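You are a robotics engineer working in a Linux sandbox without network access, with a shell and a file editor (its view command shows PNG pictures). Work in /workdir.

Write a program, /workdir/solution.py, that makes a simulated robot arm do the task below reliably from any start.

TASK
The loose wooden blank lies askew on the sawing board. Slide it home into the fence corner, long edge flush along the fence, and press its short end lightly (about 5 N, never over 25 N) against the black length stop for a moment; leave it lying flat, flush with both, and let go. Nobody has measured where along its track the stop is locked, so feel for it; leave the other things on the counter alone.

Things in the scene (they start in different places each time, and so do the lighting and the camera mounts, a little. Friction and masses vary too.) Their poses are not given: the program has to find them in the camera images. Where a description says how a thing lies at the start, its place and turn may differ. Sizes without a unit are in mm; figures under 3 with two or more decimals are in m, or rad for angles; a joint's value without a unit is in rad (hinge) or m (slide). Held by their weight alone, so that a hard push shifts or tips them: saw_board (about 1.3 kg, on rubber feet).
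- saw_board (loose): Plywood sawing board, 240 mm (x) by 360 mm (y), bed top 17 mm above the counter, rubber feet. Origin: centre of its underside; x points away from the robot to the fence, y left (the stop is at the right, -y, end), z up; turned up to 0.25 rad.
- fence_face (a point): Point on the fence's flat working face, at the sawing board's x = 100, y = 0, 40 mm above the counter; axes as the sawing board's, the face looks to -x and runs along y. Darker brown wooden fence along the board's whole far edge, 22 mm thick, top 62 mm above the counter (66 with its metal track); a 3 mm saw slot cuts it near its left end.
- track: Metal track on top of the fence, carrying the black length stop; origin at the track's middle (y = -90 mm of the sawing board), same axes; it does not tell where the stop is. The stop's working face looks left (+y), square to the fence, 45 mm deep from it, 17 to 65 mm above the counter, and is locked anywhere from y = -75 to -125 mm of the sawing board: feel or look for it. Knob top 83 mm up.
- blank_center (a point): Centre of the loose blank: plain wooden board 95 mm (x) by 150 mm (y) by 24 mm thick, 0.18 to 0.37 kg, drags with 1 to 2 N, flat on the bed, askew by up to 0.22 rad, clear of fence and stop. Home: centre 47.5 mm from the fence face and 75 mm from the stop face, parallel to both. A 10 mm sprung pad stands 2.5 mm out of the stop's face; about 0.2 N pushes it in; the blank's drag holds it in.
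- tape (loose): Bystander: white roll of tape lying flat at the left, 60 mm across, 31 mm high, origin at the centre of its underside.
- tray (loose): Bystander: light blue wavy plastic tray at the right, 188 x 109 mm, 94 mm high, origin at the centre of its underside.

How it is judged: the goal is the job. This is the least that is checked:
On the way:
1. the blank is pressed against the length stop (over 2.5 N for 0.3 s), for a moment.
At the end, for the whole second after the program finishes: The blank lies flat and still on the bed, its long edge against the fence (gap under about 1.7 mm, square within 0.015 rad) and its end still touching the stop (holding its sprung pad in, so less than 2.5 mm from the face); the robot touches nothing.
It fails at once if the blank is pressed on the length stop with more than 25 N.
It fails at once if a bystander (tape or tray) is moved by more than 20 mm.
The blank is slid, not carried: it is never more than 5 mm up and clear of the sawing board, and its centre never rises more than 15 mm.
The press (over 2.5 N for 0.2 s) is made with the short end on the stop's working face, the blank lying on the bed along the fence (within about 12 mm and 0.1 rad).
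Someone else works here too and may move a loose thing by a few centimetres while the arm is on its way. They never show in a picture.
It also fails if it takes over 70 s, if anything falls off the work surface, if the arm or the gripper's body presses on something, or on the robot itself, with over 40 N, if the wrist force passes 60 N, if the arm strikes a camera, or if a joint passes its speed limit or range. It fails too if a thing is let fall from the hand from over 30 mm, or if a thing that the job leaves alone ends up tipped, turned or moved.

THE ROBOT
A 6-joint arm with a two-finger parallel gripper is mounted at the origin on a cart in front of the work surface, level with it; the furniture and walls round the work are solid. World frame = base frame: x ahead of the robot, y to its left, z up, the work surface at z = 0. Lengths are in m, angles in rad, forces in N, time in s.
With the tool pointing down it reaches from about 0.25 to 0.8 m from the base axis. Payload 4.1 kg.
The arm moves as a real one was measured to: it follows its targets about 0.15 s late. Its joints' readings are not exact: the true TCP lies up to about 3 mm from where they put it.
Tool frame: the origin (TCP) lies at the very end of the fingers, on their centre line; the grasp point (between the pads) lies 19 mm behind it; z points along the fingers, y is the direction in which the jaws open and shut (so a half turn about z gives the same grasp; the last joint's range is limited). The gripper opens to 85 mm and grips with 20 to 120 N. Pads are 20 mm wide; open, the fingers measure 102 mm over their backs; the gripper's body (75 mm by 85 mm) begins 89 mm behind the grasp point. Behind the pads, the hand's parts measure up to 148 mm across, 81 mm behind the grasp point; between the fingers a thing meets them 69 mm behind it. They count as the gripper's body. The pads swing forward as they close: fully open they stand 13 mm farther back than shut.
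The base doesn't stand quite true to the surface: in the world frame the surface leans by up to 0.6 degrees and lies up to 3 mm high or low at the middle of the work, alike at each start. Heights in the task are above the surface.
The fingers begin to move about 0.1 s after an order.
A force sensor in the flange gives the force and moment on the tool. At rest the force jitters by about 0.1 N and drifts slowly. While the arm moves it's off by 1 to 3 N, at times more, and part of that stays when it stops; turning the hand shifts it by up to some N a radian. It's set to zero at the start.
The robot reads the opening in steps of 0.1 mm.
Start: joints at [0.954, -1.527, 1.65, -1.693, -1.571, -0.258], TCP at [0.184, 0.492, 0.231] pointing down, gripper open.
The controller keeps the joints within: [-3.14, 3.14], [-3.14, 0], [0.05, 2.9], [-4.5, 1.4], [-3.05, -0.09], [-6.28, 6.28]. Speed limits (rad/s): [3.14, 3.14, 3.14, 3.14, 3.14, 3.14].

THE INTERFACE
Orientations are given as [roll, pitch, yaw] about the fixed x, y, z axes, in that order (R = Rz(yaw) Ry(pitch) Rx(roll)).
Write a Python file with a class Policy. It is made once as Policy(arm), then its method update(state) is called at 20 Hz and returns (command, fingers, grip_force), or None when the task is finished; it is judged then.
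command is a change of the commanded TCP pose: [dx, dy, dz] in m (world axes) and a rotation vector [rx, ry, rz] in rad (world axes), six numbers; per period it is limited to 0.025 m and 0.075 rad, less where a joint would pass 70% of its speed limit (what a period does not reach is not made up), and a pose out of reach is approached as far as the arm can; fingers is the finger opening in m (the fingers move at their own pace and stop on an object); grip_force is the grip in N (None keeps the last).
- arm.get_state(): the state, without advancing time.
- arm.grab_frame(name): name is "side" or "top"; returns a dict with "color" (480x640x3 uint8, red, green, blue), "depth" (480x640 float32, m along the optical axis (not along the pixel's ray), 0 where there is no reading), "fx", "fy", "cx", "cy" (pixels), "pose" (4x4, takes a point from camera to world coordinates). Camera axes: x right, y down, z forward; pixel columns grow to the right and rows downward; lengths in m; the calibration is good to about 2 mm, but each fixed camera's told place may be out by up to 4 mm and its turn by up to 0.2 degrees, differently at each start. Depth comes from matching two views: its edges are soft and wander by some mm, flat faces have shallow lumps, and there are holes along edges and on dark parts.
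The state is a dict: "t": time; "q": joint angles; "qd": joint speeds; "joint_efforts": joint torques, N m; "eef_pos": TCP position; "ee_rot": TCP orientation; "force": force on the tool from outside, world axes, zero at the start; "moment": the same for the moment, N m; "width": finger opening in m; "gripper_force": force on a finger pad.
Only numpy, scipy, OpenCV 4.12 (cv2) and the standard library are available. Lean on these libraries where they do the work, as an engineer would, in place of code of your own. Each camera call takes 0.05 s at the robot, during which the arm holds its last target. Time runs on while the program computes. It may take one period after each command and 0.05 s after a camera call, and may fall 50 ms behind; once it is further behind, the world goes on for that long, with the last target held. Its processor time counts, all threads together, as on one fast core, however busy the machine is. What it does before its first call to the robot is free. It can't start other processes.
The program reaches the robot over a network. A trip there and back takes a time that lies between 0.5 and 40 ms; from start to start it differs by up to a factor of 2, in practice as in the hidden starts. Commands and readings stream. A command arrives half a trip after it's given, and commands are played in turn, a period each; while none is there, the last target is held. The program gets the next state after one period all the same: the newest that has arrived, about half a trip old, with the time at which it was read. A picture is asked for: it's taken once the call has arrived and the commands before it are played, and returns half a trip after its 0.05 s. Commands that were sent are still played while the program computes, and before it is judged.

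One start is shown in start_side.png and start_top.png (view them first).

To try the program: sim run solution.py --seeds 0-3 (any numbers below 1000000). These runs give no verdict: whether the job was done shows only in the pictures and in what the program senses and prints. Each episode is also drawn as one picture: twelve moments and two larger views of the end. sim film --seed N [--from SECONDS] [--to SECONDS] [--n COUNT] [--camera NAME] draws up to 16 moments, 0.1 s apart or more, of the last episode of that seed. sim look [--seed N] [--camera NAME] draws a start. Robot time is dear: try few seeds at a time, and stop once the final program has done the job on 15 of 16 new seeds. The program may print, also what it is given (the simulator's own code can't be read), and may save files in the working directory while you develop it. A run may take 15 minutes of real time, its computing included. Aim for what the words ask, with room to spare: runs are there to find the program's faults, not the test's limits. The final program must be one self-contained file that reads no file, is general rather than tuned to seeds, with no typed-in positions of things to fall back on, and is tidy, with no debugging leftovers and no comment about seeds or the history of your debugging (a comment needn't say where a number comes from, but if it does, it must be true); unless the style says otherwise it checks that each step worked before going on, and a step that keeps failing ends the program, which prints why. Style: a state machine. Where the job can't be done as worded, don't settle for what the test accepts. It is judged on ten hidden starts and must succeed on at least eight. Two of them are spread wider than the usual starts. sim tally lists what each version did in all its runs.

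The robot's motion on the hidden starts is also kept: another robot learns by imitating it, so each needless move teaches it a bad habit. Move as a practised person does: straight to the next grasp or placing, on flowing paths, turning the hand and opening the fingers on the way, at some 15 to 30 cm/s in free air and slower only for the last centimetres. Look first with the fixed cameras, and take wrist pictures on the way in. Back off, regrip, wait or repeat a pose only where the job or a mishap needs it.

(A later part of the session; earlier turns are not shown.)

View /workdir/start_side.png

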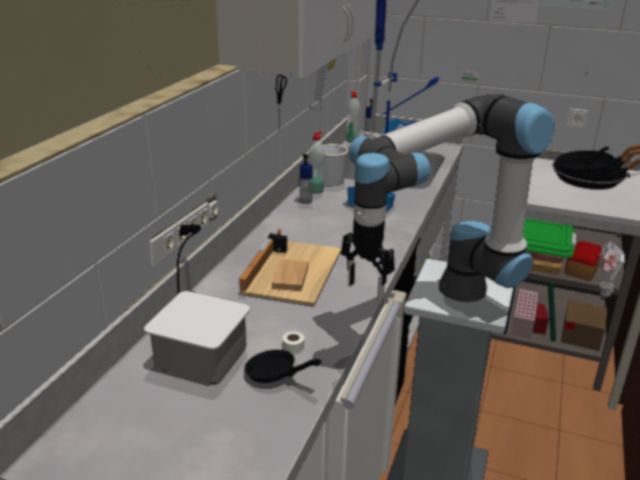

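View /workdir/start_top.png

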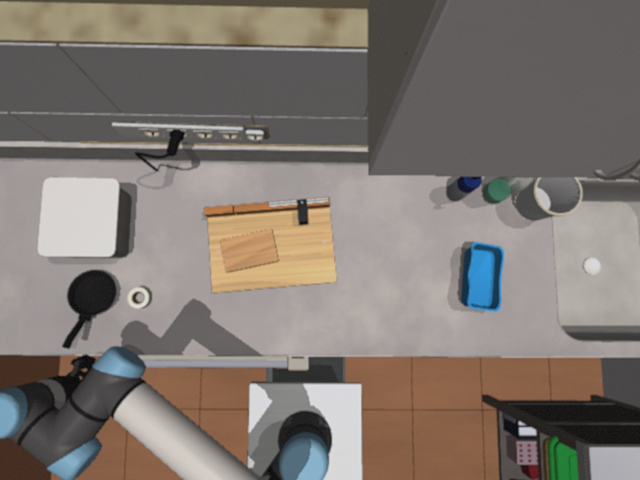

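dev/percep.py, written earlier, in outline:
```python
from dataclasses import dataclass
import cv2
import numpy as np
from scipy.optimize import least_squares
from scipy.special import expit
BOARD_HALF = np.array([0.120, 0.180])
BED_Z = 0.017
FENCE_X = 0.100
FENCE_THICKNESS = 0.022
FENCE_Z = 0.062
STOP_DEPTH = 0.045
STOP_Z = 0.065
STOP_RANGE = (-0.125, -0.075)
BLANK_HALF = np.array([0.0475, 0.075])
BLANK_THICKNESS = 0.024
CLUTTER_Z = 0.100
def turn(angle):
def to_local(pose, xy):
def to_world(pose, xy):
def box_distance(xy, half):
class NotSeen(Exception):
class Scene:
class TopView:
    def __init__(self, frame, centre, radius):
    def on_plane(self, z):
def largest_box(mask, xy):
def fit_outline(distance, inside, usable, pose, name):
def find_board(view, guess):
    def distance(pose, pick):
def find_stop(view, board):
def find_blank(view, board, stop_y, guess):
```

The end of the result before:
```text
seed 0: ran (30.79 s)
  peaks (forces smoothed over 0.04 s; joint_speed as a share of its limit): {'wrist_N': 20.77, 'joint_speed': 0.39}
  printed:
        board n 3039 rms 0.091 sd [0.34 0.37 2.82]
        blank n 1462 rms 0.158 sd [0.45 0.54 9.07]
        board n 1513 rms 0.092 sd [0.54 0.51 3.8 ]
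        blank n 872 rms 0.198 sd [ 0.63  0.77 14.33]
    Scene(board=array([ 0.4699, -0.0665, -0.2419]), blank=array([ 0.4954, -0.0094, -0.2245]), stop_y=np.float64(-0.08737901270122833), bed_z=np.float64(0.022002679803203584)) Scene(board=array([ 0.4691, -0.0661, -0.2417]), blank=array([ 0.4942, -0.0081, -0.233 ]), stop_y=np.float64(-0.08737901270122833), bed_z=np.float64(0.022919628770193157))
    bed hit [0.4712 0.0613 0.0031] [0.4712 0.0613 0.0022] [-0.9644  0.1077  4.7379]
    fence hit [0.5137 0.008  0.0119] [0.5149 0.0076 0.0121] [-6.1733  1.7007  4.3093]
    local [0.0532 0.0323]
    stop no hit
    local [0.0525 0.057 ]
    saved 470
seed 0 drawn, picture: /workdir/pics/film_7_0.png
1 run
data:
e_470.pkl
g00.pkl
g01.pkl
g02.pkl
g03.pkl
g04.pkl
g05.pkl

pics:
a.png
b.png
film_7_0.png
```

View /workdir/pics/film_7_0.png

```bash
cd /workdir; python3 -c "import matplotlib; print(matplotlib.__version__)"; cat > dev/dump.py <<'E'
import sys; sys.path.insert(0,'dev')
from percep import *
import pickle
np.set_printoptions(precision=2,suppress=True,linewidth=200)
log,fr=pickle.load(open(sys.argv[1],'rb'))
sc=survey(fr[0][2]); R=np.eye(3); R[:2,:2]=turn(sc.board[2]); o=np.r_[sc.board[:2],0]
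for i,l in enumerate(log):
    if i%2==0 or l['tag'] in('fence','stop','bed','back'):
        print('%.2f %-6s'%(l['t'],l['tag']),(l['cmd'][:3]-o)@R*1e3,(l['eef_pos']-l['cmd'][:3])@R*1e3,'F',l['force']@R,'M',l['moment']@R,round(l['width'],4))
E
python3 dev/dump.py data/e_470.pkl | head -330
```

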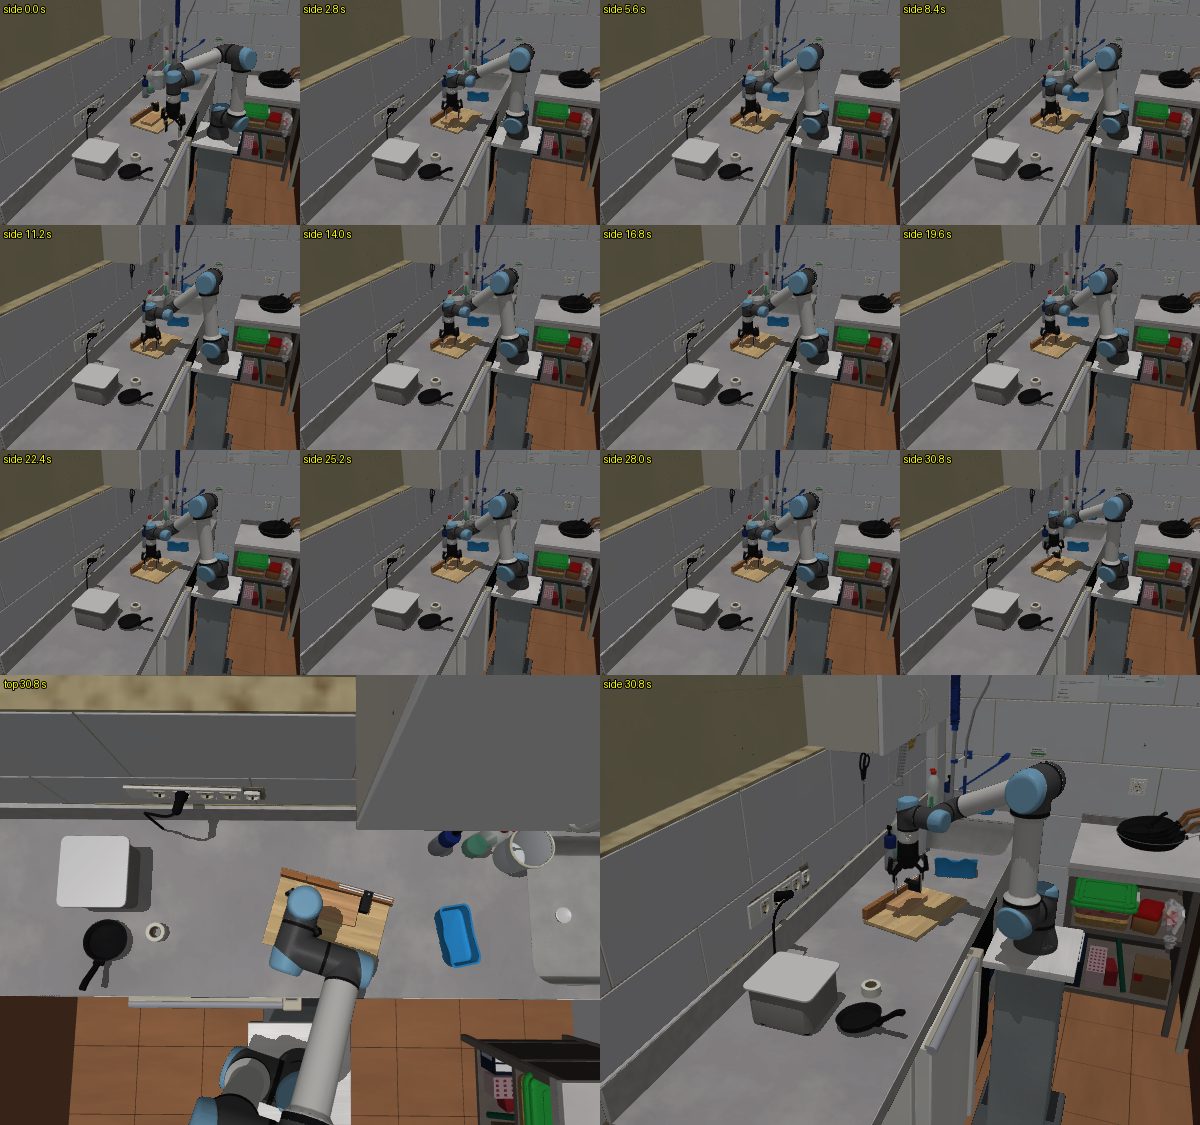

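```text
    board n 3039 rms 0.091 sd [0.34 0.37 2.82]
    blank n 1462 rms 0.158 sd [0.45 0.54 9.07]
0.00        [-410.9   473.43  231.15] [0. 0. 0.] F [0. 0. 0.] M [ 0. -0.  0.] 0.0854
0.16 go     [-409.11  471.79  230.4 ] [-1.71  1.6   0.75] F [-0.36  0.15 -0.07] M [ 0.01  0.01 -0.  ] 0.0854
0.26 go     [-403.95  467.06  228.23] [-5.9   5.43  2.5 ] F [-0.7   0.65  0.01] M [ 0.04  0.04 -0.01] 0.085
0.42 go     [-395.7   459.5   224.75] [-9.14  8.4   3.85] F [-1.27  0.47  0.5 ] M [ 0.05  0.07 -0.  ] 0.085
0.53 go     [-384.66  449.39  220.1 ] [-14.78  13.66   6.27] F [-1.17  0.74 -0.69] M [0.06 0.09 0.  ] 0.085
0.69 go     [-371.12  436.99  214.39] [-13.13  12.14   5.54] F [-0.88 -0.35 -0.37] M [-0.1  -0.08  0.01] 0.085
0.79 go     [-355.38  422.57  207.76] [-20.8   19.31   8.91] F [-2.11  1.28 -0.09] M [ 0.1   0.13 -0.01] 0.085
0.89 go     [-337.73  406.41  200.33] [-25.75  23.99  11.02] F [-1.77  0.06 -0.76] M [ 0.06  0.1  -0.  ] 0.085
1.06 go     [-318.47  388.76  192.21] [-22.98  21.36   9.82] F [-2.61  1.14  0.25] M [ 0.09  0.15 -0.  ] 0.085
1.16 go     [-297.88  369.9   183.54] [-29.63  27.7   12.75] F [-2.16  0.7   0.31] M [ 0.08  0.14 -0.  ] 0.085
1.32 go     [-276.26  350.11  174.43] [-21.54  20.28   9.2 ] F [-1.41 -1.64 -0.92] M [-0.21 -0.13  0.01] 0.085
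1.43 go     [-253.91  329.63  165.01] [-30.46  28.55  13.13] F [-3.16  0.53 -0.65] M [ 0.09  0.19 -0.  ] 0.085
1.52 go     [-231.12  308.76  155.41] [-34.43  32.45  14.84] F [-3.94  0.43  0.6 ] M [ 0.03  0.15 -0.  ] 0.085
1.69 go     [-208.18  287.75  145.75] [-27.87  26.12  11.87] F [-4.   -0.29 -0.27] M [0.05 0.22 0.  ] 0.085
1.79 go     [-185.39  266.87  136.14] [-33.67  31.72  14.47] F [-5.02  0.15 -0.3 ] M [0.05 0.19 0.01] 0.085
1.96 go     [-163.04  246.4   126.73] [-22.7   21.55   9.62] F [-1.4  -3.09 -0.92] M [-0.25 -0.1   0.  ] 0.085
2.06 go     [-141.43  226.6   117.62] [-30.16  28.34  12.9 ] F [-4.85 -0.36  0.46] M [0.04 0.24 0.  ] 0.085
2.16 go     [-120.84  207.75  108.95] [-32.14  30.36  13.8 ] F [-5.32 -1.   -0.34] M [-0.02  0.17  0.  ] 0.085
2.33 go     [-101.58  190.1   100.83] [-23.98  22.44  10.15] F [-5.34 -0.68  0.42] M [-0.01  0.24 -0.  ] 0.085
2.42 go     [-83.93 173.93  93.39] [-27.04  25.42  11.62] F [-5.36 -1.33 -0.39] M [-0.02  0.21 -0.01] 0.085
2.59 go     [-68.18 159.52  86.76] [-16.52  15.57   7.02] F [-4.51 -3.53 -0.68] M [-0.24 -0.   -0.  ] 0.085
2.69 go     [-54.65 147.12  81.06] [-19.79  18.45   8.43] F [-6.17 -2.05 -0.05] M [-0.05  0.24 -0.  ] 0.085
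2.79 go     [-43.61 137.01  76.4 ] [-18.64  17.46   8.  ] F [-5.19 -2.01 -0.53] M [-0.09  0.18  0.  ] 0.085
2.96 go     [-35.36 129.45  72.93] [-11.1   10.23   4.61] F [-5.92 -2.43  0.38] M [-0.09  0.21 -0.01] 0.085
3.06 go     [-30.19 124.72  70.75] [-9.49  8.8   4.03] F [-5.18 -2.66  0.35] M [-0.11  0.17 -0.01] 0.085
3.22 go     [-28.41 123.08  70.  ] [-2.96  2.73  1.24] F [-5.34 -3.63  0.26] M [-0.15  0.14 -0.01] 0.085
3.32 hover  [-28.41 123.08  70.  ] [-0.99  0.87  0.39] F [-5.51 -3.42 -0.14] M [-0.13  0.18 -0.  ] 0.085
3.42 hover  [-28.41 123.08  70.  ] [-0.29  0.23  0.09] F [-5.93 -3.   -0.02] M [-0.11  0.21 -0.01] 0.085
3.52 hover  [-28.41 123.08  70.  ] [-0.09  0.07  0.01] F [-6.31 -2.9  -0.03] M [-0.11  0.22 -0.01] 0.085
3.62 hover  [-28.41 123.08  70.  ] [-0.02  0.03  0.01] F [-6.29 -2.81  0.06] M [-0.1   0.22 -0.01] 0.085
3.72 hover  [-28.41 123.08  70.  ] [0.   0.01 0.  ] F [-6.31 -2.65 -0.07] M [-0.1   0.22 -0.01] 0.085
3.88 down   [-28.43 123.12  68.71] [ 0.02 -0.03  1.26] F [-6.11 -2.97  0.05] M [-0.11  0.22 -0.01] 0.085
3.98 down   [-28.5  123.22  65.22] [ 0.13 -0.09  4.06] F [-6.15 -2.9   0.49] M [-0.1   0.22 -0.01] 0.085
4.08 down   [-28.61 123.36  60.06] [ 0.22 -0.16  6.88] F [-5.61 -3.3   0.44] M [-0.1  0.2 -0. ] 0.085
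4.18 down   [-28.74 123.54  53.81] [ 0.22 -0.24  8.98] F [-5.38 -3.55  0.21] M [-0.11  0.2  -0.02] 0.085
4.28 down   [-28.88 123.74  47.  ] [ 0.29 -0.27 10.33] F [-5.46 -3.17  0.14] M [-0.11  0.2  -0.01] 0.085
4.38 down   [-29.02 123.93  40.19] [ 0.3  -0.29 10.8 ] F [-6.24 -3.18  0.16] M [-0.13  0.19 -0.01] 0.085
4.48 down   [-29.15 124.11  33.94] [ 0.27 -0.28 10.36] F [-5.73 -2.76  0.26] M [-0.11  0.21 -0.01] 0.085
4.58 down   [-29.26 124.26  28.78] [ 0.21 -0.25  9.03] F [-5.28 -3.12  0.11] M [-0.12  0.2  -0.01] 0.085
4.68 down   [-29.33 124.36  25.29] [ 0.13 -0.19  6.83] F [-5.76 -3.91  0.63] M [-0.13  0.2   0.  ] 0.085
4.78 down   [-29.36 124.39  24.  ] [ 0.11 -0.1   3.85] F [-5.69 -3.43 -0.15] M [-0.12  0.2  -0.  ] 0.085
4.88 down   [-29.36 124.39  24.  ] [-0.05 -0.04  1.22] F [-5.49 -3.26  0.11] M [-0.12  0.19 -0.  ] 0.085
4.98 down   [-29.36 124.39  24.  ] [-0.05 -0.01  0.31] F [-5.49 -2.96 -0.03] M [-0.12  0.2   0.  ] 0.085
5.08 down   [-29.36 124.39  24.  ] [-0.02  0.    0.08] F [-5.54 -3.16  0.27] M [-0.11  0.19 -0.  ] 0.085
5.18 down   [-29.36 124.39  24.  ] [-0.    0.01  0.02] F [-5.5  -3.01  0.06] M [-0.11  0.2  -0.01] 0.085
5.23 bed    [-29.36 124.39  23.75] [-0.02  0.01  0.25] F [-5.56 -3.27  0.44] M [-0.12  0.2   0.  ] 0.085
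5.28 bed    [-29.36 124.39  23.5 ] [0.   0.   0.48] F [-5.47 -3.18  0.2 ] M [-0.12  0.2   0.  ] 0.085
5.33 bed    [-29.36 124.39  23.25] [0.02 0.01 0.64] F [-5.66 -3.26  0.34] M [-0.12  0.2  -0.  ] 0.085
5.38 bed    [-29.36 124.39  23.  ] [0.01 0.   0.72] F [-5.45 -2.93  0.44] M [-0.12  0.19  0.  ] 0.085
5.43 bed    [-29.36 124.39  22.75] [0.   0.01 0.76] F [-5.61 -3.09  0.11] M [-0.12  0.19 -0.  ] 0.085
5.48 bed    [-29.36 124.39  22.5 ] [0.   0.01 0.78] F [-5.54 -3.19  0.3 ] M [-0.12  0.2  -0.01] 0.085
5.53 bed    [-29.36 124.39  22.25] [-0.  -0.   0.8] F [-5.43 -3.35  0.07] M [-0.12  0.19 -0.01] 0.085
5.58 bed    [-29.36 124.39  22.  ] [-0.    0.02  0.8 ] F [-5.56 -3.26  0.31] M [-0.12  0.2  -0.  ] 0.085
5.63 bed    [-29.36 124.39  21.75] [-0.01  0.01  0.8 ] F [-5.78 -3.18  0.36] M [-0.12  0.19 -0.  ] 0.085
5.68 bed    [-29.36 124.39  21.5 ] [ 0.01 -0.01  0.8 ] F [-5.35 -3.16  0.55] M [-0.11  0.2  -0.01] 0.085
5.73 bed    [-29.36 124.39  21.25] [-0.    0.02  0.81] F [-5.21 -3.32  0.81] M [-0.11  0.2   0.01] 0.085
5.78 bed    [-29.36 124.39  21.  ] [-0.   -0.    0.81] F [-5.39 -3.36  0.36] M [-0.11  0.19  0.  ] 0.085
5.83 bed    [-29.36 124.39  20.75] [-0.   -0.    0.81] F [-5.48 -3.09  0.09] M [-0.1   0.19 -0.01] 0.085
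5.88 bed    [-29.36 124.39  20.5 ] [-0.    0.    0.81] F [-5.35 -3.2   0.47] M [-0.11  0.19 -0.  ] 0.085
5.93 bed    [-29.36 124.39  20.25] [0.   0.01 0.81] F [-5.31 -2.8   0.2 ] M [-0.12  0.19 -0.  ] 0.085
5.98 bed    [-29.36 124.39  20.  ] [0.01 0.01 0.81] F [-5.57 -3.14  0.45] M [-0.12  0.19 -0.  ] 0.085
6.03 bed    [-29.36 124.39  19.75] [-0.    0.01  0.81] F [-5.36 -2.99  0.27] M [-0.11  0.2  -0.01] 0.085
6.08 bed    [-29.36 124.39  19.5 ] [-0.01  0.01  0.8 ] F [-5.47 -2.76  0.02] M [-0.1   0.18 -0.  ] 0.085
6.13 bed    [-29.36 124.39  19.25] [ 0.   -0.    0.81] F [-5.63 -3.1   0.12] M [-0.11  0.19 -0.  ] 0.085
6.18 bed    [-29.36 124.39  19.  ] [-0.01  0.    0.8 ] F [-5.53 -3.02  0.34] M [-0.1   0.19  0.01] 0.085
6.23 bed    [-29.36 124.39  18.75] [0.   0.02 0.81] F [-5.52 -3.2   0.32] M [-0.12  0.19 -0.01] 0.085
6.28 bed    [-29.36 124.39  18.5 ] [-0.01  0.01  0.8 ] F [-5.83 -3.11 -0.04] M [-0.11  0.19 -0.01] 0.085
6.33 bed    [-29.36 124.39  18.25] [-0.01  0.01  0.8 ] F [-5.36 -3.07  0.2 ] M [-0.11  0.18 -0.01] 0.085
6.38 bed    [-29.36 124.39  18.  ] [-0.01  0.    0.81] F [-5.37 -2.96  0.19] M [-0.1   0.19  0.01] 0.085
6.43 bed    [-29.36 124.39  17.75] [-0.    0.01  0.81] F [-5.52 -3.11  0.34] M [-0.12  0.19 -0.  ] 0.085
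6.48 bed    [-29.36 124.39  17.5 ] [-0.01  0.01  0.8 ] F [-5.59 -3.01  0.38] M [-0.11  0.19 -0.01] 0.085
6.53 bed    [-29.36 124.39  17.25] [-0.01 -0.    0.8 ] F [-5.49 -3.28  0.53] M [-0.11  0.19 -0.01] 0.085
6.58 bed    [-29.36 124.39  17.  ] [-0.01  0.01  0.81] F [-5.44 -3.01  0.5 ] M [-0.11  0.2  -0.01] 0.085
6.63 bed    [-29.36 124.39  16.75] [0.  0.  0.8] F [-5.68 -2.9   0.49] M [-0.11  0.19 -0.01] 0.085
6.68 bed    [-29.36 124.39  16.5 ] [-0.01  0.    0.81] F [-5.17 -2.97  0.33] M [-0.1   0.19 -0.01] 0.085
6.73 bed    [-29.36 124.39  16.25] [-0.02  0.01  0.8 ] F [-5.35 -3.    0.53] M [-0.11  0.2  -0.  ] 0.085
6.78 bed    [-29.36 124.39  16.  ] [ 0.   -0.    0.81] F [-5.83 -2.91  0.42] M [-0.11  0.2  -0.01] 0.085
6.83 bed    [-29.36 124.39  15.75] [-0.    0.    0.81] F [-5.94 -2.92  0.39] M [-0.11  0.2  -0.  ] 0.085
6.88 bed    [-29.36 124.39  15.5 ] [-0.    0.    0.81] F [-5.72 -2.83  0.34] M [-0.1  0.2 -0. ] 0.085
6.93 bed    [-29.36 124.39  15.25] [-0.    0.01  0.81] F [-5.64 -2.82  0.61] M [-0.1  0.2  0. ] 0.085
6.98 bed    [-29.36 124.39  15.  ] [-0.01 -0.    0.8 ] F [-5.81 -2.9   0.5 ] M [-0.1   0.2  -0.01] 0.085
7.03 bed    [-29.36 124.39  14.75] [-0.02  0.01  0.8 ] F [-5.41 -3.39  0.23] M [-0.11  0.21  0.01] 0.085
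7.08 bed    [-29.36 124.39  14.5 ] [-0.  -0.   0.8] F [-5.45 -2.99  0.16] M [-0.11  0.21 -0.  ] 0.085
7.13 bed    [-29.36 124.39  14.25] [-0.01 -0.    0.8 ] F [-5.96 -2.98  0.39] M [-0.1  0.2  0. ] 0.085
7.18 bed    [-29.36 124.39  14.  ] [0.   0.01 0.81] F [-5.96 -2.81  0.53] M [-0.11  0.2  -0.01] 0.085
7.23 bed    [-29.36 124.39  13.75] [0.01 0.01 0.81] F [-5.56 -2.67  0.33] M [-0.1   0.19  0.  ] 0.085
7.28 bed    [-29.36 124.39  13.5 ] [-0.01  0.01  0.81] F [-5.36 -2.76  0.39] M [-0.1   0.2  -0.01] 0.085
7.33 bed    [-29.36 124.39  13.25] [ 0.01 -0.    0.82] F [-5.57 -3.03  0.08] M [-0.11  0.2  -0.  ] 0.085
7.38 bed    [-29.36 124.39  13.  ] [-0.01  0.01  0.81] F [-5.26 -3.27  0.35] M [-0.12  0.2  -0.  ] 0.085
7.43 bed    [-29.36 124.39  12.75] [-0.01 -0.    0.81] F [-5.39 -3.12  0.31] M [-0.12  0.19  0.  ] 0.085
7.48 bed    [-29.36 124.39  12.5 ] [-0.01  0.01  0.81] F [-5.2  -2.96  0.15] M [-0.12  0.19 -0.  ] 0.085
7.53 bed    [-29.36 124.39  12.25] [-0.01  0.01  0.81] F [-5.26 -2.91  0.23] M [-0.11  0.18 -0.  ] 0.085
7.58 bed    [-29.36 124.39  12.  ] [-0.01  0.    0.8 ] F [-5.05 -2.91  0.27] M [-0.11  0.19  0.  ] 0.085
7.63 bed    [-29.36 124.39  11.75] [-0.01  0.    0.8 ] F [-5.26 -2.97  0.33] M [-0.1   0.18 -0.01] 0.085
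7.68 bed    [-29.36 124.39  11.5 ] [-0.02  0.01  0.8 ] F [-5.46 -3.    0.36] M [-0.11  0.18 -0.  ] 0.085
7.73 bed    [-29.36 124.39  11.25] [0.   0.01 0.82] F [-5.29 -2.64  0.33] M [-0.1   0.19 -0.01] 0.085
7.78 bed    [-29.36 124.39  11.  ] [-0.01  0.01  0.81] F [-5.17 -2.61 -0.18] M [-0.1   0.19 -0.  ] 0.085
7.83 bed    [-29.36 124.39  10.75] [-0.01  0.    0.81] F [-5.41 -2.87  0.49] M [-0.1   0.19 -0.01] 0.085
7.88 bed    [-29.36 124.39  10.5 ] [-0.   -0.    0.81] F [-5.23 -3.17  0.54] M [-0.11  0.19 -0.  ] 0.085
7.93 bed    [-29.36 124.39  10.25] [0.   0.01 0.81] F [-5.1  -2.63  0.22] M [-0.1   0.18 -0.  ] 0.085
7.98 bed    [-29.36 124.39  10.  ] [-0.01  0.02  0.81] F [-5.28 -3.11  0.15] M [-0.11  0.19  0.01] 0.085
8.03 bed    [-29.36 124.39   9.75] [0.01 0.   0.82] F [-5.4  -3.22  0.27] M [-0.11  0.19  0.01] 0.085
8.08 bed    [-29.36 124.39   9.5 ] [-0.    0.01  0.82] F [-5.1  -2.77  0.35] M [-0.11  0.18  0.  ] 0.085
8.13 bed    [-29.36 124.39   9.25] [-0.01  0.    0.81] F [-5.16 -2.99  0.06] M [-0.11  0.19  0.01] 0.085
8.18 bed    [-29.36 124.39   9.  ] [-0.01  0.01  0.8 ] F [-5.28 -3.01  0.43] M [-0.11  0.19 -0.01] 0.085
8.23 bed    [-29.36 124.39   8.75] [-0.01  0.    0.81] F [-5.3  -2.98  0.66] M [-0.11  0.2   0.  ] 0.085
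8.28 bed    [-29.36 124.39   8.5 ] [-0.01  0.01  0.81] F [-5.49 -3.08  0.37] M [-0.11  0.2  -0.  ] 0.085
8.33 bed    [-29.36 124.39   8.25] [-0.    0.    0.81] F [-5.25 -3.59  0.61] M [-0.12  0.2   0.  ] 0.085
8.38 bed    [-29.36 124.39   8.  ] [-0.    0.    0.81] F [-5.74 -3.07  0.66] M [-0.11  0.2  -0.01] 0.085
8.43 bed    [-29.36 124.39   7.75] [-0.    0.01  0.82] F [-5.68 -3.45  0.61] M [-0.11  0.2   0.01] 0.085
8.48 bed    [-29.36 124.39   7.5 ] [-0.01  0.01  0.81] F [-5.42 -3.2   0.66] M [-0.12  0.19  0.  ] 0.085
8.53 bed    [-29.36 124.39   7.25] [-0.    0.01  0.81] F [-5.53 -2.87  0.51] M [-0.11  0.19 -0.01] 0.085
8.58 bed    [-29.36 124.39   7.  ] [-0.   -0.    0.81] F [-5.54 -2.83  0.34] M [-0.12  0.2  -0.  ] 0.085
8.63 bed    [-29.36 124.39   6.75] [-0.    0.    0.81] F [-5.38 -3.34  0.05] M [-0.11  0.2  -0.  ] 0.085
8.68 bed    [-29.36 124.39   6.5 ] [0.   0.01 0.82] F [-5.6  -3.22  0.22] M [-0.12  0.19  0.  ] 0.085
8.73 bed    [-29.36 124.39   6.25] [-0.   -0.    0.81] F [-5.18 -3.02  0.55] M [-0.11  0.2  -0.  ] 0.085
8.78 bed    [-29.36 124.39   6.  ] [-0.01  0.    0.8 ] F [-5.21 -2.9   0.31] M [-0.12  0.19 -0.  ] 0.085
8.83 bed    [-29.36 124.39   5.75] [-0.01  0.    0.8 ] F [-5.58 -3.13  0.32] M [-0.12  0.19 -0.  ] 0.085
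8.88 bed    [-29.36 124.39   5.5 ] [-0.01  0.01  0.81] F [-5.59 -3.08  0.2 ] M [-0.1  0.2  0. ] 0.085
8.93 bed    [-29.36 124.39   5.25] [-0.    0.01  0.81] F [-5.91 -3.19  0.34] M [-0.12  0.2  -0.  ] 0.085
8.98 bed    [-29.36 124.39   5.  ] [-0.01  0.    0.81] F [-5.68 -3.41  0.71] M [-0.12  0.2  -0.  ] 0.085
9.03 bed    [-29.36 124.39   4.75] [-0.01  0.01  0.81] F [-5.52 -3.43  0.75] M [-0.11  0.2  -0.01] 0.085
9.08 bed    [-29.36 124.39   4.5 ] [-0.01  0.01  0.81] F [-5.97 -3.49  0.49] M [-0.13  0.19 -0.  ] 0.085
9.13 bed    [-29.36 124.39   4.25] [-0.02  0.01  0.81] F [-5.69 -3.27  0.5 ] M [-0.11  0.21  0.  ] 0.085
9.18 bed    [-29.36 124.39   4.  ] [-0.    0.    0.81] F [-5.72 -3.34  0.56] M [-0.12  0.19 -0.  ] 0.085
9.23 bed    [-29.36 124.39   3.75] [0.   0.01 0.82] F [-5.75 -3.28  0.45] M [-0.11  0.2  -0.  ] 0.085
9.28 bed    [-29.36 124.39   3.5 ] [-0.01  0.    0.8 ] F [-5.52 -3.24  0.68] M [-0.13  0.21 -0.  ] 0.085
9.33 bed    [-29.36 124.39   3.25] [-0.01  0.    0.81] F [-5.47 -3.06  0.49] M [-0.12  0.2   0.  ] 0.085
9.38 bed    [-29.36 124.39   3.  ] [-0.02 -0.    0.8 ] F [-5.34 -2.86  0.35] M [-0.11  0.2  -0.  ] 0.085
9.43 bed    [-29.36 124.39   2.75] [-0.01  0.01  0.81] F [-5.43 -3.28  0.5 ] M [-0.11  0.19 -0.01] 0.085
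9.48 bed    [-29.36 124.39   2.5 ] [-0.    0.01  0.81] F [-5.32 -3.24  0.38] M [-0.11  0.19 -0.  ] 0.085
9.53 bed    [-29.36 124.39   2.25] [0.01 0.01 0.84] F [-6.46 -3.14  4.8 ] M [-0.24  0.72 -0.05] 0.085
9.58 bed    [-29.36 124.39   2.25] [0.06 0.   0.73] F [-9.47 -2.96 11.54] M [-0.4   1.71 -0.14] 0.085
9.63 bed    [-29.36 124.39   2.25] [0.11 0.01 0.68] F [-11.14  -2.74  15.8 ] M [-0.51  2.37 -0.2 ] 0.085
9.68 bed    [-29.36 124.39   2.25] [0.13 0.02 0.66] F [-12.05  -2.96  17.87] M [-0.6   2.7  -0.24] 0.085
9.73 bed    [-29.36 124.39   2.25] [0.14 0.01 0.63] F [-12.72  -2.91  18.81] M [-0.65  2.87 -0.24] 0.085
9.78 bed    [-29.36 124.39   2.25] [0.15 0.02 0.63] F [-12.83  -3.12  19.2 ] M [-0.65  2.94 -0.25] 0.085
9.83 bed    [-29.36 124.39   2.25] [0.16 0.02 0.64] F [-12.95  -3.25  19.64] M [-0.66  2.97 -0.26] 0.085
9.88 bed    [-29.36 124.39   2.25] [0.16 0.02 0.63] F [-12.85  -3.2   19.39] M [-0.67  3.   -0.26] 0.085
9.93 bed    [-29.36 124.39   2.25] [0.15 0.03 0.63] F [-13.21  -3.05  19.52] M [-0.68  3.   -0.26] 0.085
9.98 bed    [-29.36 124.39   2.25] [0.16 0.03 0.63] F [-12.99  -2.97  19.63] M [-0.68  3.01 -0.26] 0.085
< truncated lines 144-186 >
... -0.03] 0.085
14.27 fence  [14.27 82.74 12.09] [-0.82  0.06 -0.04] F [-6.98 -2.94  0.53] M [-0.04  0.47 -0.04] 0.085
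14.32 fence  [14.52 82.74 12.09] [-0.85  0.03 -0.02] F [-6.95 -2.6   0.62] M [-0.07  0.48 -0.05] 0.085
14.37 fence  [14.77 82.74 12.09] [-0.89  0.04 -0.04] F [-6.95 -2.72  0.51] M [-0.08  0.47 -0.05] 0.085
14.42 fence  [15.02 82.74 12.09] [-0.9   0.03 -0.03] F [-6.66 -2.54  0.63] M [-0.09  0.48 -0.04] 0.085
14.47 fence  [15.27 82.74 12.09] [-0.89  0.02 -0.02] F [-6.6  -2.96  0.58] M [-0.09  0.47 -0.04] 0.085
14.52 fence  [15.52 82.74 12.09] [-0.9   0.03 -0.02] F [-6.88 -2.81  0.52] M [-0.09  0.47 -0.04] 0.085
14.57 fence  [15.77 82.74 12.09] [-0.91  0.01 -0.04] F [-6.72 -3.1   0.75] M [-0.09  0.49 -0.04] 0.085
14.62 fence  [16.02 82.74 12.09] [-0.9   0.03 -0.03] F [-6.7  -3.05  0.49] M [-0.08  0.47 -0.05] 0.085
14.67 fence  [16.27 82.74 12.09] [-0.91  0.02 -0.03] F [-6.69 -3.04  0.49] M [-0.09  0.47 -0.03] 0.085
14.72 fence  [16.52 82.74 12.09] [-0.91  0.03 -0.03] F [-6.7  -3.05  0.43] M [-0.09  0.48 -0.03] 0.085
14.77 fence  [16.77 82.74 12.09] [-0.9   0.02 -0.02] F [-6.62 -2.7   0.45] M [-0.08  0.48 -0.05] 0.085
14.82 fence  [17.02 82.74 12.09] [-0.91  0.02 -0.03] F [-6.87 -2.93  0.36] M [-0.09  0.48 -0.03] 0.085
14.87 fence  [17.27 82.74 12.09] [-0.91  0.03 -0.03] F [-6.94 -2.86  0.14] M [-0.1   0.48 -0.04] 0.085
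14.92 fence  [17.52 82.74 12.09] [-0.91  0.01 -0.03] F [-6.47 -3.15  0.19] M [-0.1   0.48 -0.04] 0.085
14.97 fence  [17.77 82.74 12.09] [-0.92  0.03 -0.04] F [-6.85 -3.    0.58] M [-0.1   0.48 -0.04] 0.085
15.02 fence  [18.02 82.74 12.09] [-0.9   0.01 -0.03] F [-7.05 -3.09  0.28] M [-0.09  0.48 -0.04] 0.085
15.07 fence  [18.27 82.74 12.09] [-0.9   0.01 -0.02] F [-6.95 -2.84  0.43] M [-0.09  0.48 -0.03] 0.085
15.12 fence  [18.52 82.74 12.09] [-0.88  0.02 -0.01] F [-6.88 -2.98  0.46] M [-0.09  0.49 -0.03] 0.085
15.17 fence  [18.77 82.74 12.09] [-0.92  0.03 -0.04] F [-7.26 -2.97  0.59] M [-0.1   0.49 -0.05] 0.085
15.22 fence  [19.02 82.74 12.09] [-0.9   0.02 -0.03] F [-6.83 -3.02  0.47] M [-0.09  0.5  -0.04] 0.085
15.27 fence  [19.27 82.74 12.09] [-0.91  0.04 -0.03] F [-6.78 -3.09  0.62] M [-0.09  0.48 -0.04] 0.085
15.32 fence  [19.52 82.74 12.09] [-0.91  0.02 -0.03] F [-6.72 -3.2   0.58] M [-0.09  0.48 -0.05] 0.085
15.37 fence  [19.77 82.74 12.09] [-0.9   0.02 -0.03] F [-6.96 -2.98  0.25] M [-0.1   0.49 -0.04] 0.085
15.42 fence  [20.02 82.74 12.09] [-0.91  0.02 -0.04] F [-7.3  -3.33  0.5 ] M [-0.1   0.49 -0.04] 0.085
15.47 fence  [20.27 82.74 12.09] [-0.91  0.02 -0.03] F [-6.87 -3.13  0.3 ] M [-0.11  0.49 -0.05] 0.085
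15.52 fence  [20.52 82.74 12.09] [-0.9   0.03 -0.03] F [-7.17 -3.45  0.46] M [-0.1   0.48 -0.04] 0.085
15.57 fence  [20.77 82.74 12.09] [-0.89  0.02 -0.02] F [-6.71 -3.13  0.34] M [-0.1   0.48 -0.04] 0.085
15.62 fence  [21.02 82.74 12.09] [-0.91  0.02 -0.03] F [-6.39 -3.13  0.69] M [-0.09  0.47 -0.04] 0.085
15.67 fence  [21.27 82.74 12.09] [-0.9   0.04 -0.02] F [-6.51 -2.96  0.14] M [-0.09  0.48 -0.04] 0.085
15.72 fence  [21.52 82.74 12.09] [-0.89  0.02 -0.02] F [-6.41 -2.71  0.5 ] M [-0.09  0.47 -0.04] 0.085
15.77 fence  [21.77 82.74 12.09] [-0.92  0.02 -0.03] F [-6.81 -2.81  0.64] M [-0.05  0.56 -0.05] 0.085
15.82 fence  [22.02 82.74 12.09] [-0.92  0.05 -0.03] F [-7.07 -2.57  0.68] M [ 0.01  0.57 -0.05] 0.085
15.87 fence  [22.27 82.74 12.09] [-0.94  0.07 -0.04] F [-7.22 -2.21  0.56] M [ 0.03  0.58 -0.06] 0.085
15.92 fence  [22.52 82.74 12.09] [-0.94  0.07 -0.04] F [-7.19 -2.37  0.47] M [ 0.04  0.58 -0.07] 0.085
15.97 fence  [22.77 82.74 12.09] [-0.93  0.07 -0.03] F [-7.11 -2.1   0.47] M [ 0.03  0.59 -0.07] 0.085
16.02 fence  [23.02 82.74 12.09] [-0.93  0.08 -0.03] F [-7.28 -2.27  0.59] M [ 0.04  0.58 -0.07] 0.085
16.07 fence  [23.27 82.74 12.09] [-0.94  0.08 -0.05] F [-6.93 -2.46  0.41] M [ 0.04  0.57 -0.07] 0.085
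16.12 fence  [23.52 82.74 12.09] [-0.93  0.07 -0.04] F [-7.14 -2.23  0.56] M [ 0.04  0.58 -0.07] 0.085
16.17 fence  [23.77 82.74 12.09] [-0.93  0.08 -0.04] F [-7.12 -2.39  0.59] M [ 0.04  0.58 -0.06] 0.085
16.22 fence  [24.02 82.74 12.09] [-0.94  0.08 -0.04] F [-7.2  -2.41  0.73] M [ 0.04  0.57 -0.06] 0.085
16.27 fence  [24.27 82.74 12.09] [-0.94  0.08 -0.04] F [-7.06 -2.72  0.88] M [ 0.04  0.58 -0.06] 0.085
16.32 fence  [24.52 82.74 12.09] [-0.94  0.08 -0.04] F [-7.45 -2.35  0.68] M [ 0.04  0.58 -0.06] 0.085
16.37 fence  [24.77 82.74 12.09] [-0.93  0.08 -0.04] F [-7.27 -2.69  0.83] M [ 0.03  0.6  -0.06] 0.085
16.42 fence  [25.02 82.74 12.09] [-0.94  0.08 -0.04] F [-7.22 -2.88  0.67] M [ 0.04  0.58 -0.06] 0.085
16.47 fence  [25.27 82.74 12.09] [-0.94  0.07 -0.04] F [-7.6  -2.52  0.81] M [ 0.04  0.65 -0.07] 0.085
16.52 fence  [25.52 82.74 12.09] [-1.03  0.09 -0.08] F [-9.28 -1.96  2.  ] M [ 0.07  1.17 -0.15] 0.085
16.57 fence  [25.77 82.74 12.09] [-1.18  0.11 -0.12] F [-10.7   -1.68   3.14] M [ 0.07  1.7  -0.22] 0.085
16.62 fence  [26.02 82.74 12.09] [-1.32  0.14 -0.16] F [-12.64  -1.88   4.6 ] M [ 0.05  2.24 -0.28] 0.085
16.67 fence  [26.02 82.74 12.09] [-1.22  0.14 -0.19] F [-14.09  -1.73   5.63] M [-0.01  2.65 -0.33] 0.085
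16.72 fence  [26.02 82.74 12.09] [-0.96  0.12 -0.16] F [-12.99  -1.77   4.68] M [-0.06  2.28 -0.28] 0.085
16.77 fence  [26.02 82.74 12.09] [-0.79  0.1  -0.16] F [-13.02  -2.39   4.43] M [-0.06  2.31 -0.28] 0.085
16.82 fence  [26.02 82.74 12.09] [-0.7   0.09 -0.16] F [-12.82  -2.08   4.45] M [-0.07  2.32 -0.29] 0.085
16.87 fence  [26.02 82.74 12.09] [-0.66  0.1  -0.16] F [-12.95  -2.09   4.46] M [-0.08  2.33 -0.27] 0.085
16.92 fence  [26.02 82.74 12.09] [-0.64  0.08 -0.15] F [-13.    -2.25   4.67] M [-0.08  2.34 -0.28] 0.085
16.97 fence  [26.02 82.74 12.09] [-0.62  0.09 -0.16] F [-13.03  -2.45   4.45] M [-0.09  2.33 -0.29] 0.085
17.02 fence  [26.02 82.74 12.09] [-0.62  0.1  -0.16] F [-12.84  -2.09   4.48] M [-0.08  2.33 -0.29] 0.085
17.07 fence  [26.02 82.74 12.09] [-0.62  0.08 -0.16] F [-12.92  -2.4    4.43] M [-0.08  2.34 -0.28] 0.085
17.12 fence  [26.02 82.74 12.09] [-0.63  0.08 -0.17] F [-12.9   -2.27   4.64] M [-0.08  2.35 -0.28] 0.085
17.17 fence  [26.02 82.74 12.09] [-0.61  0.09 -0.15] F [-12.98  -2.39   4.71] M [-0.08  2.35 -0.28] 0.085
17.22 fence  [26.02 82.74 12.09] [-0.62  0.09 -0.17] F [-12.9   -2.28   4.52] M [-0.09  2.34 -0.29] 0.085
17.27 fence  [26.02 82.74 12.09] [-0.62  0.1  -0.17] F [-12.98  -2.14   4.42] M [-0.09  2.34 -0.29] 0.085
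17.32 fence  [26.02 82.74 12.09] [-0.63  0.09 -0.17] F [-12.73  -2.38   4.51] M [-0.08  2.34 -0.28] 0.085
17.43 back   [25.97 82.74 12.09] [-0.57  0.1  -0.16] F [-12.91  -2.34   4.48] M [-0.09  2.34 -0.28] 0.085
17.48 back   [25.84 82.74 12.09] [-0.45  0.09 -0.16] F [-12.98  -2.27   4.27] M [-0.09  2.33 -0.28] 0.085
17.53 back   [25.67 82.74 12.09] [-0.3   0.09 -0.17] F [-12.57  -2.3    3.98] M [-0.09  2.24 -0.27] 0.085
17.58 back   [25.5  82.74 12.09] [-0.16  0.07 -0.15] F [-12.15  -2.37   3.88] M [-0.08  2.06 -0.24] 0.085
17.63 back   [25.37 82.74 12.09] [-0.08  0.07 -0.13] F [-11.17  -2.29   2.92] M [-0.08  1.79 -0.21] 0.085
17.68 back   [25.32 82.74 12.09] [-0.09  0.07 -0.11] F [-10.62  -2.48   2.45] M [-0.07  1.51 -0.18] 0.085
17.73 back   [25.32 82.74 12.09] [-0.13  0.06 -0.1 ] F [-9.52 -2.45  1.56] M [-0.06  1.26 -0.15] 0.085
17.78 back   [25.32 82.74 12.09] [-0.19  0.06 -0.09] F [-8.93 -2.62  1.43] M [-0.05  1.1  -0.13] 0.085
17.83 back   [25.32 82.74 12.09] [-0.22  0.06 -0.09] F [-8.89 -2.46  1.05] M [-0.05  1.   -0.11] 0.085
17.88 back   [25.32 82.74 12.09] [-0.22  0.05 -0.07] F [-8.66 -2.57  1.06] M [-0.06  0.96 -0.11] 0.085
17.93 back   [25.32 82.74 12.09] [-0.23  0.05 -0.08] F [-8.37 -2.43  1.23] M [-0.04  0.94 -0.1 ] 0.085
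17.98 back   [25.32 82.74 12.09] [-0.23  0.05 -0.07] F [-8.45 -2.49  0.88] M [-0.04  0.92 -0.1 ] 0.085
18.03 back   [25.32 82.74 12.09] [-0.24  0.06 -0.08] F [-8.26 -2.54  1.17] M [-0.04  0.91 -0.09] 0.085
18.08 back   [25.32 82.74 12.09] [-0.24  0.05 -0.08] F [-8.25 -2.55  0.81] M [-0.05  0.92 -0.1 ] 0.085
18.13 back   [25.32 82.74 12.09] [-0.24  0.05 -0.07] F [-8.36 -2.48  1.27] M [-0.05  0.91 -0.1 ] 0.085
18.18 back   [25.32 82.74 12.09] [-0.23  0.05 -0.07] F [-8.17 -2.59  0.95] M [-0.05  0.91 -0.1 ] 0.085
18.28 slide  [25.32 82.32 12.09] [-0.23  0.44 -0.07] F [-8.08 -2.36  0.83] M [-0.03  0.9  -0.1 ] 0.085
18.38 slide  [25.32 81.15 12.09] [-0.23  1.44 -0.07] F [-8.07 -0.96  1.17] M [ 0.28  0.9  -0.12] 0.085
18.48 slide  [25.32 79.34 12.09] [-0.24  2.56 -0.07] F [-8.02 -1.32  1.12] M [ 0.36  0.89 -0.12] 0.085
18.58 slide  [25.32 77.01 12.09] [-0.23  3.5  -0.06] F [-7.95 -1.01  1.58] M [ 0.35  0.89 -0.13] 0.085
18.68 slide  [25.32 74.27 12.09] [-0.24  4.24 -0.06] F [-8.34 -0.69  1.42] M [ 0.36  0.9  -0.13] 0.085
18.78 slide  [25.32 71.24 12.09] [-0.23  4.79 -0.07] F [-7.95 -0.51  1.74] M [ 0.36  0.9  -0.13] 0.085
18.88 slide  [25.32 68.03 12.09] [-0.24  5.18 -0.07] F [-7.38 -0.69  1.74] M [ 0.36  0.9  -0.13] 0.085
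18.98 slide  [25.32 64.77 12.09] [-0.22  5.37 -0.05] F [-7.7  -1.03  1.32] M [ 0.37  0.92 -0.13] 0.085
19.08 slide  [25.32 61.56 12.09] [-0.21  5.38 -0.04] F [-8.1  -0.88  1.49] M [ 0.38  0.92 -0.13] 0.085
19.18 slide  [25.32 58.53 12.09] [-0.23  5.21 -0.05] F [-8.53 -0.99  2.1 ] M [ 0.38  0.95 -0.14] 0.085
19.28 slide  [25.32 55.79 12.09] [-0.22  4.83 -0.04] F [-8.44 -0.82  1.65] M [ 0.37  0.95 -0.14] 0.085
19.38 slide  [25.32 53.46 12.09] [-0.22  4.27 -0.05] F [-8.15 -0.97  1.22] M [ 0.33  0.91 -0.12] 0.085
19.48 slide  [25.32 51.65 12.09] [-0.22  3.51 -0.06] F [-8.02 -0.78  1.39] M [ 0.35  0.9  -0.14] 0.085
19.58 slide  [25.32 50.48 12.09] [-0.22  2.6  -0.05] F [-7.4  -0.43  1.68] M [ 0.36  0.91 -0.13] 0.085
19.68 slide  [25.32 50.06 12.09] [-0.23  1.48 -0.06] F [-8.   -0.6   1.87] M [ 0.34  0.91 -0.13] 0.085
19.78 slide  [25.32 50.06 12.09] [-0.23  0.62 -0.06] F [-7.54 -0.57  2.06] M [ 0.35  0.91 -0.13] 0.085
19.88 slide  [25.32 50.06 12.09] [-0.22  0.31 -0.05] F [-7.97 -0.69  1.96] M [ 0.36  0.91 -0.14] 0.085
19.98 slide  [25.32 50.06 12.09] [-0.22  0.24 -0.05] F [-8.03 -0.9   1.85] M [ 0.35  0.91 -0.14] 0.085
20.08 slide  [25.32 50.06 12.09] [-0.23  0.22 -0.06] F [-8.08 -0.73  1.95] M [ 0.36  0.91 -0.13] 0.085
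20.18 slide  [25.32 50.06 12.09] [-0.22  0.22 -0.06] F [-7.8  -0.62  1.87] M [ 0.37  0.91 -0.13] 0.085
20.30 stop   [25.32 49.81 12.09] [-0.22  0.45 -0.05] F [-7.88 -0.75  2.16] M [ 0.37  0.9  -0.13] 0.085
20.35 stop   [25.32 49.56 12.09] [-0.22  0.69 -0.05] F [-7.77 -0.87  1.45] M [ 0.31  0.87 -0.13] 0.085
20.40 stop   [25.32 49.31 12.09] [-0.23  0.83 -0.06] F [-7.87 -0.99  1.59] M [ 0.33  0.88 -0.13] 0.085
20.45 stop   [25.33 49.06 12.09] [-0.22  0.92 -0.06] F [-7.63 -0.76  1.6 ] M [ 0.34  0.86 -0.12] 0.085
20.50 stop   [25.33 48.81 12.09] [-0.22  0.95 -0.07] F [-7.37 -0.83  1.41] M [ 0.35  0.87 -0.12] 0.085
20.55 stop   [25.33 48.56 12.09] [-0.22  0.98 -0.06] F [-7.57 -0.93  1.35] M [ 0.35  0.87 -0.12] 0.085
20.60 stop   [25.33 48.31 12.09] [-0.22  0.98 -0.06] F [-7.25 -0.82  1.57] M [ 0.34  0.87 -0.13] 0.085
20.65 stop   [25.33 48.06 12.09] [-0.21  0.98 -0.05] F [-7.4  -0.72  1.47] M [ 0.34  0.86 -0.12] 0.085
20.70 stop   [25.33 47.81 12.09] [-0.22  1.01 -0.06] F [-7.45 -0.65  1.25] M [ 0.35  0.86 -0.12] 0.085
20.75 stop   [25.33 47.56 12.09] [-0.23  1.01 -0.06] F [-7.54 -0.79  1.6 ] M [ 0.35  0.87 -0.13] 0.085
20.80 stop   [25.33 47.31 12.09] [-0.23  1.   -0.08] F [-7.53 -0.86  1.59] M [ 0.34  0.88 -0.13] 0.085
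20.85 stop   [25.33 47.06 12.09] [-0.22  1.01 -0.06] F [-7.68 -1.01  1.85] M [ 0.35  0.87 -0.12] 0.085
20.90 stop   [25.33 46.81 12.09] [-0.23  1.   -0.06] F [-7.65 -0.85  1.38] M [ 0.34  0.88 -0.12] 0.085
20.95 stop   [25.33 46.56 12.09] [-0.22  1.   -0.06] F [-7.81 -0.68  1.58] M [ 0.35  0.87 -0.12] 0.085
21.00 stop   [25.33 46.31 12.09] [-0.23  1.01 -0.07] F [-7.98 -0.98  1.67] M [ 0.36  0.88 -0.13] 0.085
21.05 stop   [25.33 46.06 12.09] [-0.23  1.   -0.07] F [-7.85 -0.9   1.61] M [ 0.35  0.88 -0.13] 0.085
21.10 stop   [25.33 45.81 12.09] [-0.22  1.01 -0.06] F [-7.85 -0.7   1.81] M [ 0.35  0.88 -0.13] 0.085
21.15 stop   [25.33 45.56 12.09] [-0.22  1.   -0.06] F [-7.62 -0.61  1.55] M [ 0.34  0.88 -0.13] 0.085
21.20 stop   [25.33 45.31 12.09] [-0.21  1.02 -0.05] F [-7.84 -0.64  1.81] M [ 0.36  0.89 -0.14] 0.085
21.25 stop   [25.33 45.06 12.09] [-0.21  1.01 -0.05] F [-7.64 -0.73  1.67] M [ 0.38  0.88 -0.12] 0.085
21.30 stop   [25.33 44.81 12.09] [-0.22  1.01 -0.05] F [-7.99 -0.29  1.57] M [ 0.37  0.89 -0.13] 0.085
21.35 stop   [25.33 44.56 12.09] [-0.23  1.01 -0.07] F [-7.89 -0.8   1.78] M [ 0.37  0.89 -0.13] 0.085
21.40 stop   [25.33 44.31 12.09] [-0.23  1.02 -0.07] F [-7.78 -0.3   1.86] M [ 0.38  0.89 -0.13] 0.085
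21.45 stop   [25.33 44.06 12.09] [-0.23  1.03 -0.06] F [-7.64 -0.49  1.69] M [ 0.38  0.89 -0.13] 0.085
21.50 stop   [25.33 43.81 12.09] [-0.22  1.02 -0.06] F [-7.93 -0.45  1.43] M [ 0.38  0.89 -0.13] 0.085
21.55 stop   [25.33 43.56 12.09] [-0.23  1.02 -0.06] F [-8.3  -0.26  1.53] M [ 0.4   0.89 -0.13] 0.085
21.60 stop   [25.33 43.31 12.09] [-0.23  1.02 -0.06] F [-7.45 -0.55  1.61] M [ 0.39  0.88 -0.14] 0.085
21.65 stop   [25.33 43.06 12.09] [-0.22  1.01 -0.06] F [-7.77 -0.11  1.45] M [ 0.41  0.88 -0.13] 0.085
21.70 stop   [25.33 42.81 12.09] [-0.23  1.02 -0.06] F [-7.78 -0.53  0.65] M [ 0.44  0.82 -0.13] 0.085
21.75 stop   [25.33 42.56 12.09] [-0.23  1.03 -0.08] F [-7.51  0.14  0.11] M [ 0.42  0.75 -0.11] 0.085
21.80 stop   [25.33 42.31 12.09] [-0.26  1.02 -0.11] F [-7.17 -0.4   0.16] M [ 0.44  0.74 -0.13] 0.085
21.85 stop   [25.33 42.06 12.09] [-0.26  1.03 -0.12] F [-6.86 -0.85  0.38] M [ 0.36  0.71 -0.12] 0.085
21.90 stop   [25.33 41.81 12.09] [-0.27  1.02 -0.13] F [-7.26 -0.78  0.17] M [ 0.36  0.7  -0.11] 0.085
21.95 stop   [25.33 41.56 12.09] [-0.25  1.02 -0.11] F [-7.28 -0.84  0.09] M [ 0.37  0.69 -0.11] 0.085
22.00 stop   [25.33 41.31 12.09] [-0.26  1.04 -0.13] F [-7.45 -0.74  0.33] M [ 0.38  0.69 -0.1 ] 0.085
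22.05 stop   [25.33 41.06 12.09] [-0.27  1.03 -0.14] F [-7.38 -0.96  0.26] M [ 0.36  0.69 -0.11] 0.085
22.10 stop   [25.33 40.81 12.09] [-0.25  1.02 -0.12] F [-7.32 -1.11  0.38] M [ 0.35  0.69 -0.11] 0.085
22.15 stop   [25.33 40.56 12.09] [-0.26  1.02 -0.13] F [-7.51 -0.95 -0.18] M [ 0.36  0.69 -0.11] 0.085
22.20 stop   [25.33 40.31 12.09] [-0.25  1.02 -0.13] F [-7.19 -0.94 -0.1 ] M [ 0.38  0.7  -0.1 ] 0.085
22.25 stop   [25.33 40.06 12.09] [-0.27  1.03 -0.15] F [-7.5  -1.06 -0.19] M [ 0.4  0.7 -0.1] 0.085
22.30 stop   [25.33 39.81 12.09] [-0.24  1.02 -0.12] F [-7.38 -0.43 -0.07] M [ 0.44  0.7  -0.11] 0.085
22.35 stop   [25.33 39.56 12.09] [-0.27  1.05 -0.14] F [-7.4   0.06 -0.07] M [ 0.54  0.71 -0.08] 0.085
22.40 stop   [25.33 39.31 12.09] [-0.28  1.13 -0.15] F [-7.44  1.17  0.2 ] M [ 0.92  0.7  -0.05] 0.085
22.45 stop   [25.33 39.06 12.09] [-0.28  1.26 -0.14] F [-7.23  2.3   0.3 ] M [1.23 0.7  0.  ] 0.085
22.50 stop   [25.33 38.81 12.09] [-0.28  1.4  -0.13] F [-7.18  3.5   0.2 ] M [1.56 0.7  0.06] 0.085
22.55 stop   [25.33 38.56 12.09] [-0.28  1.46 -0.14] F [-6.71  2.77 -0.48] M [1.43 0.54 0.05] 0.085
Traceback (most recent call last):
  File "<string>", line 1, in <module>
    import matplotlib; print(matplotlib.__version__)
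    ^^^^^^^^^^^^^^^^^
ModuleNotFoundError: No module named 'matplotlib'
```

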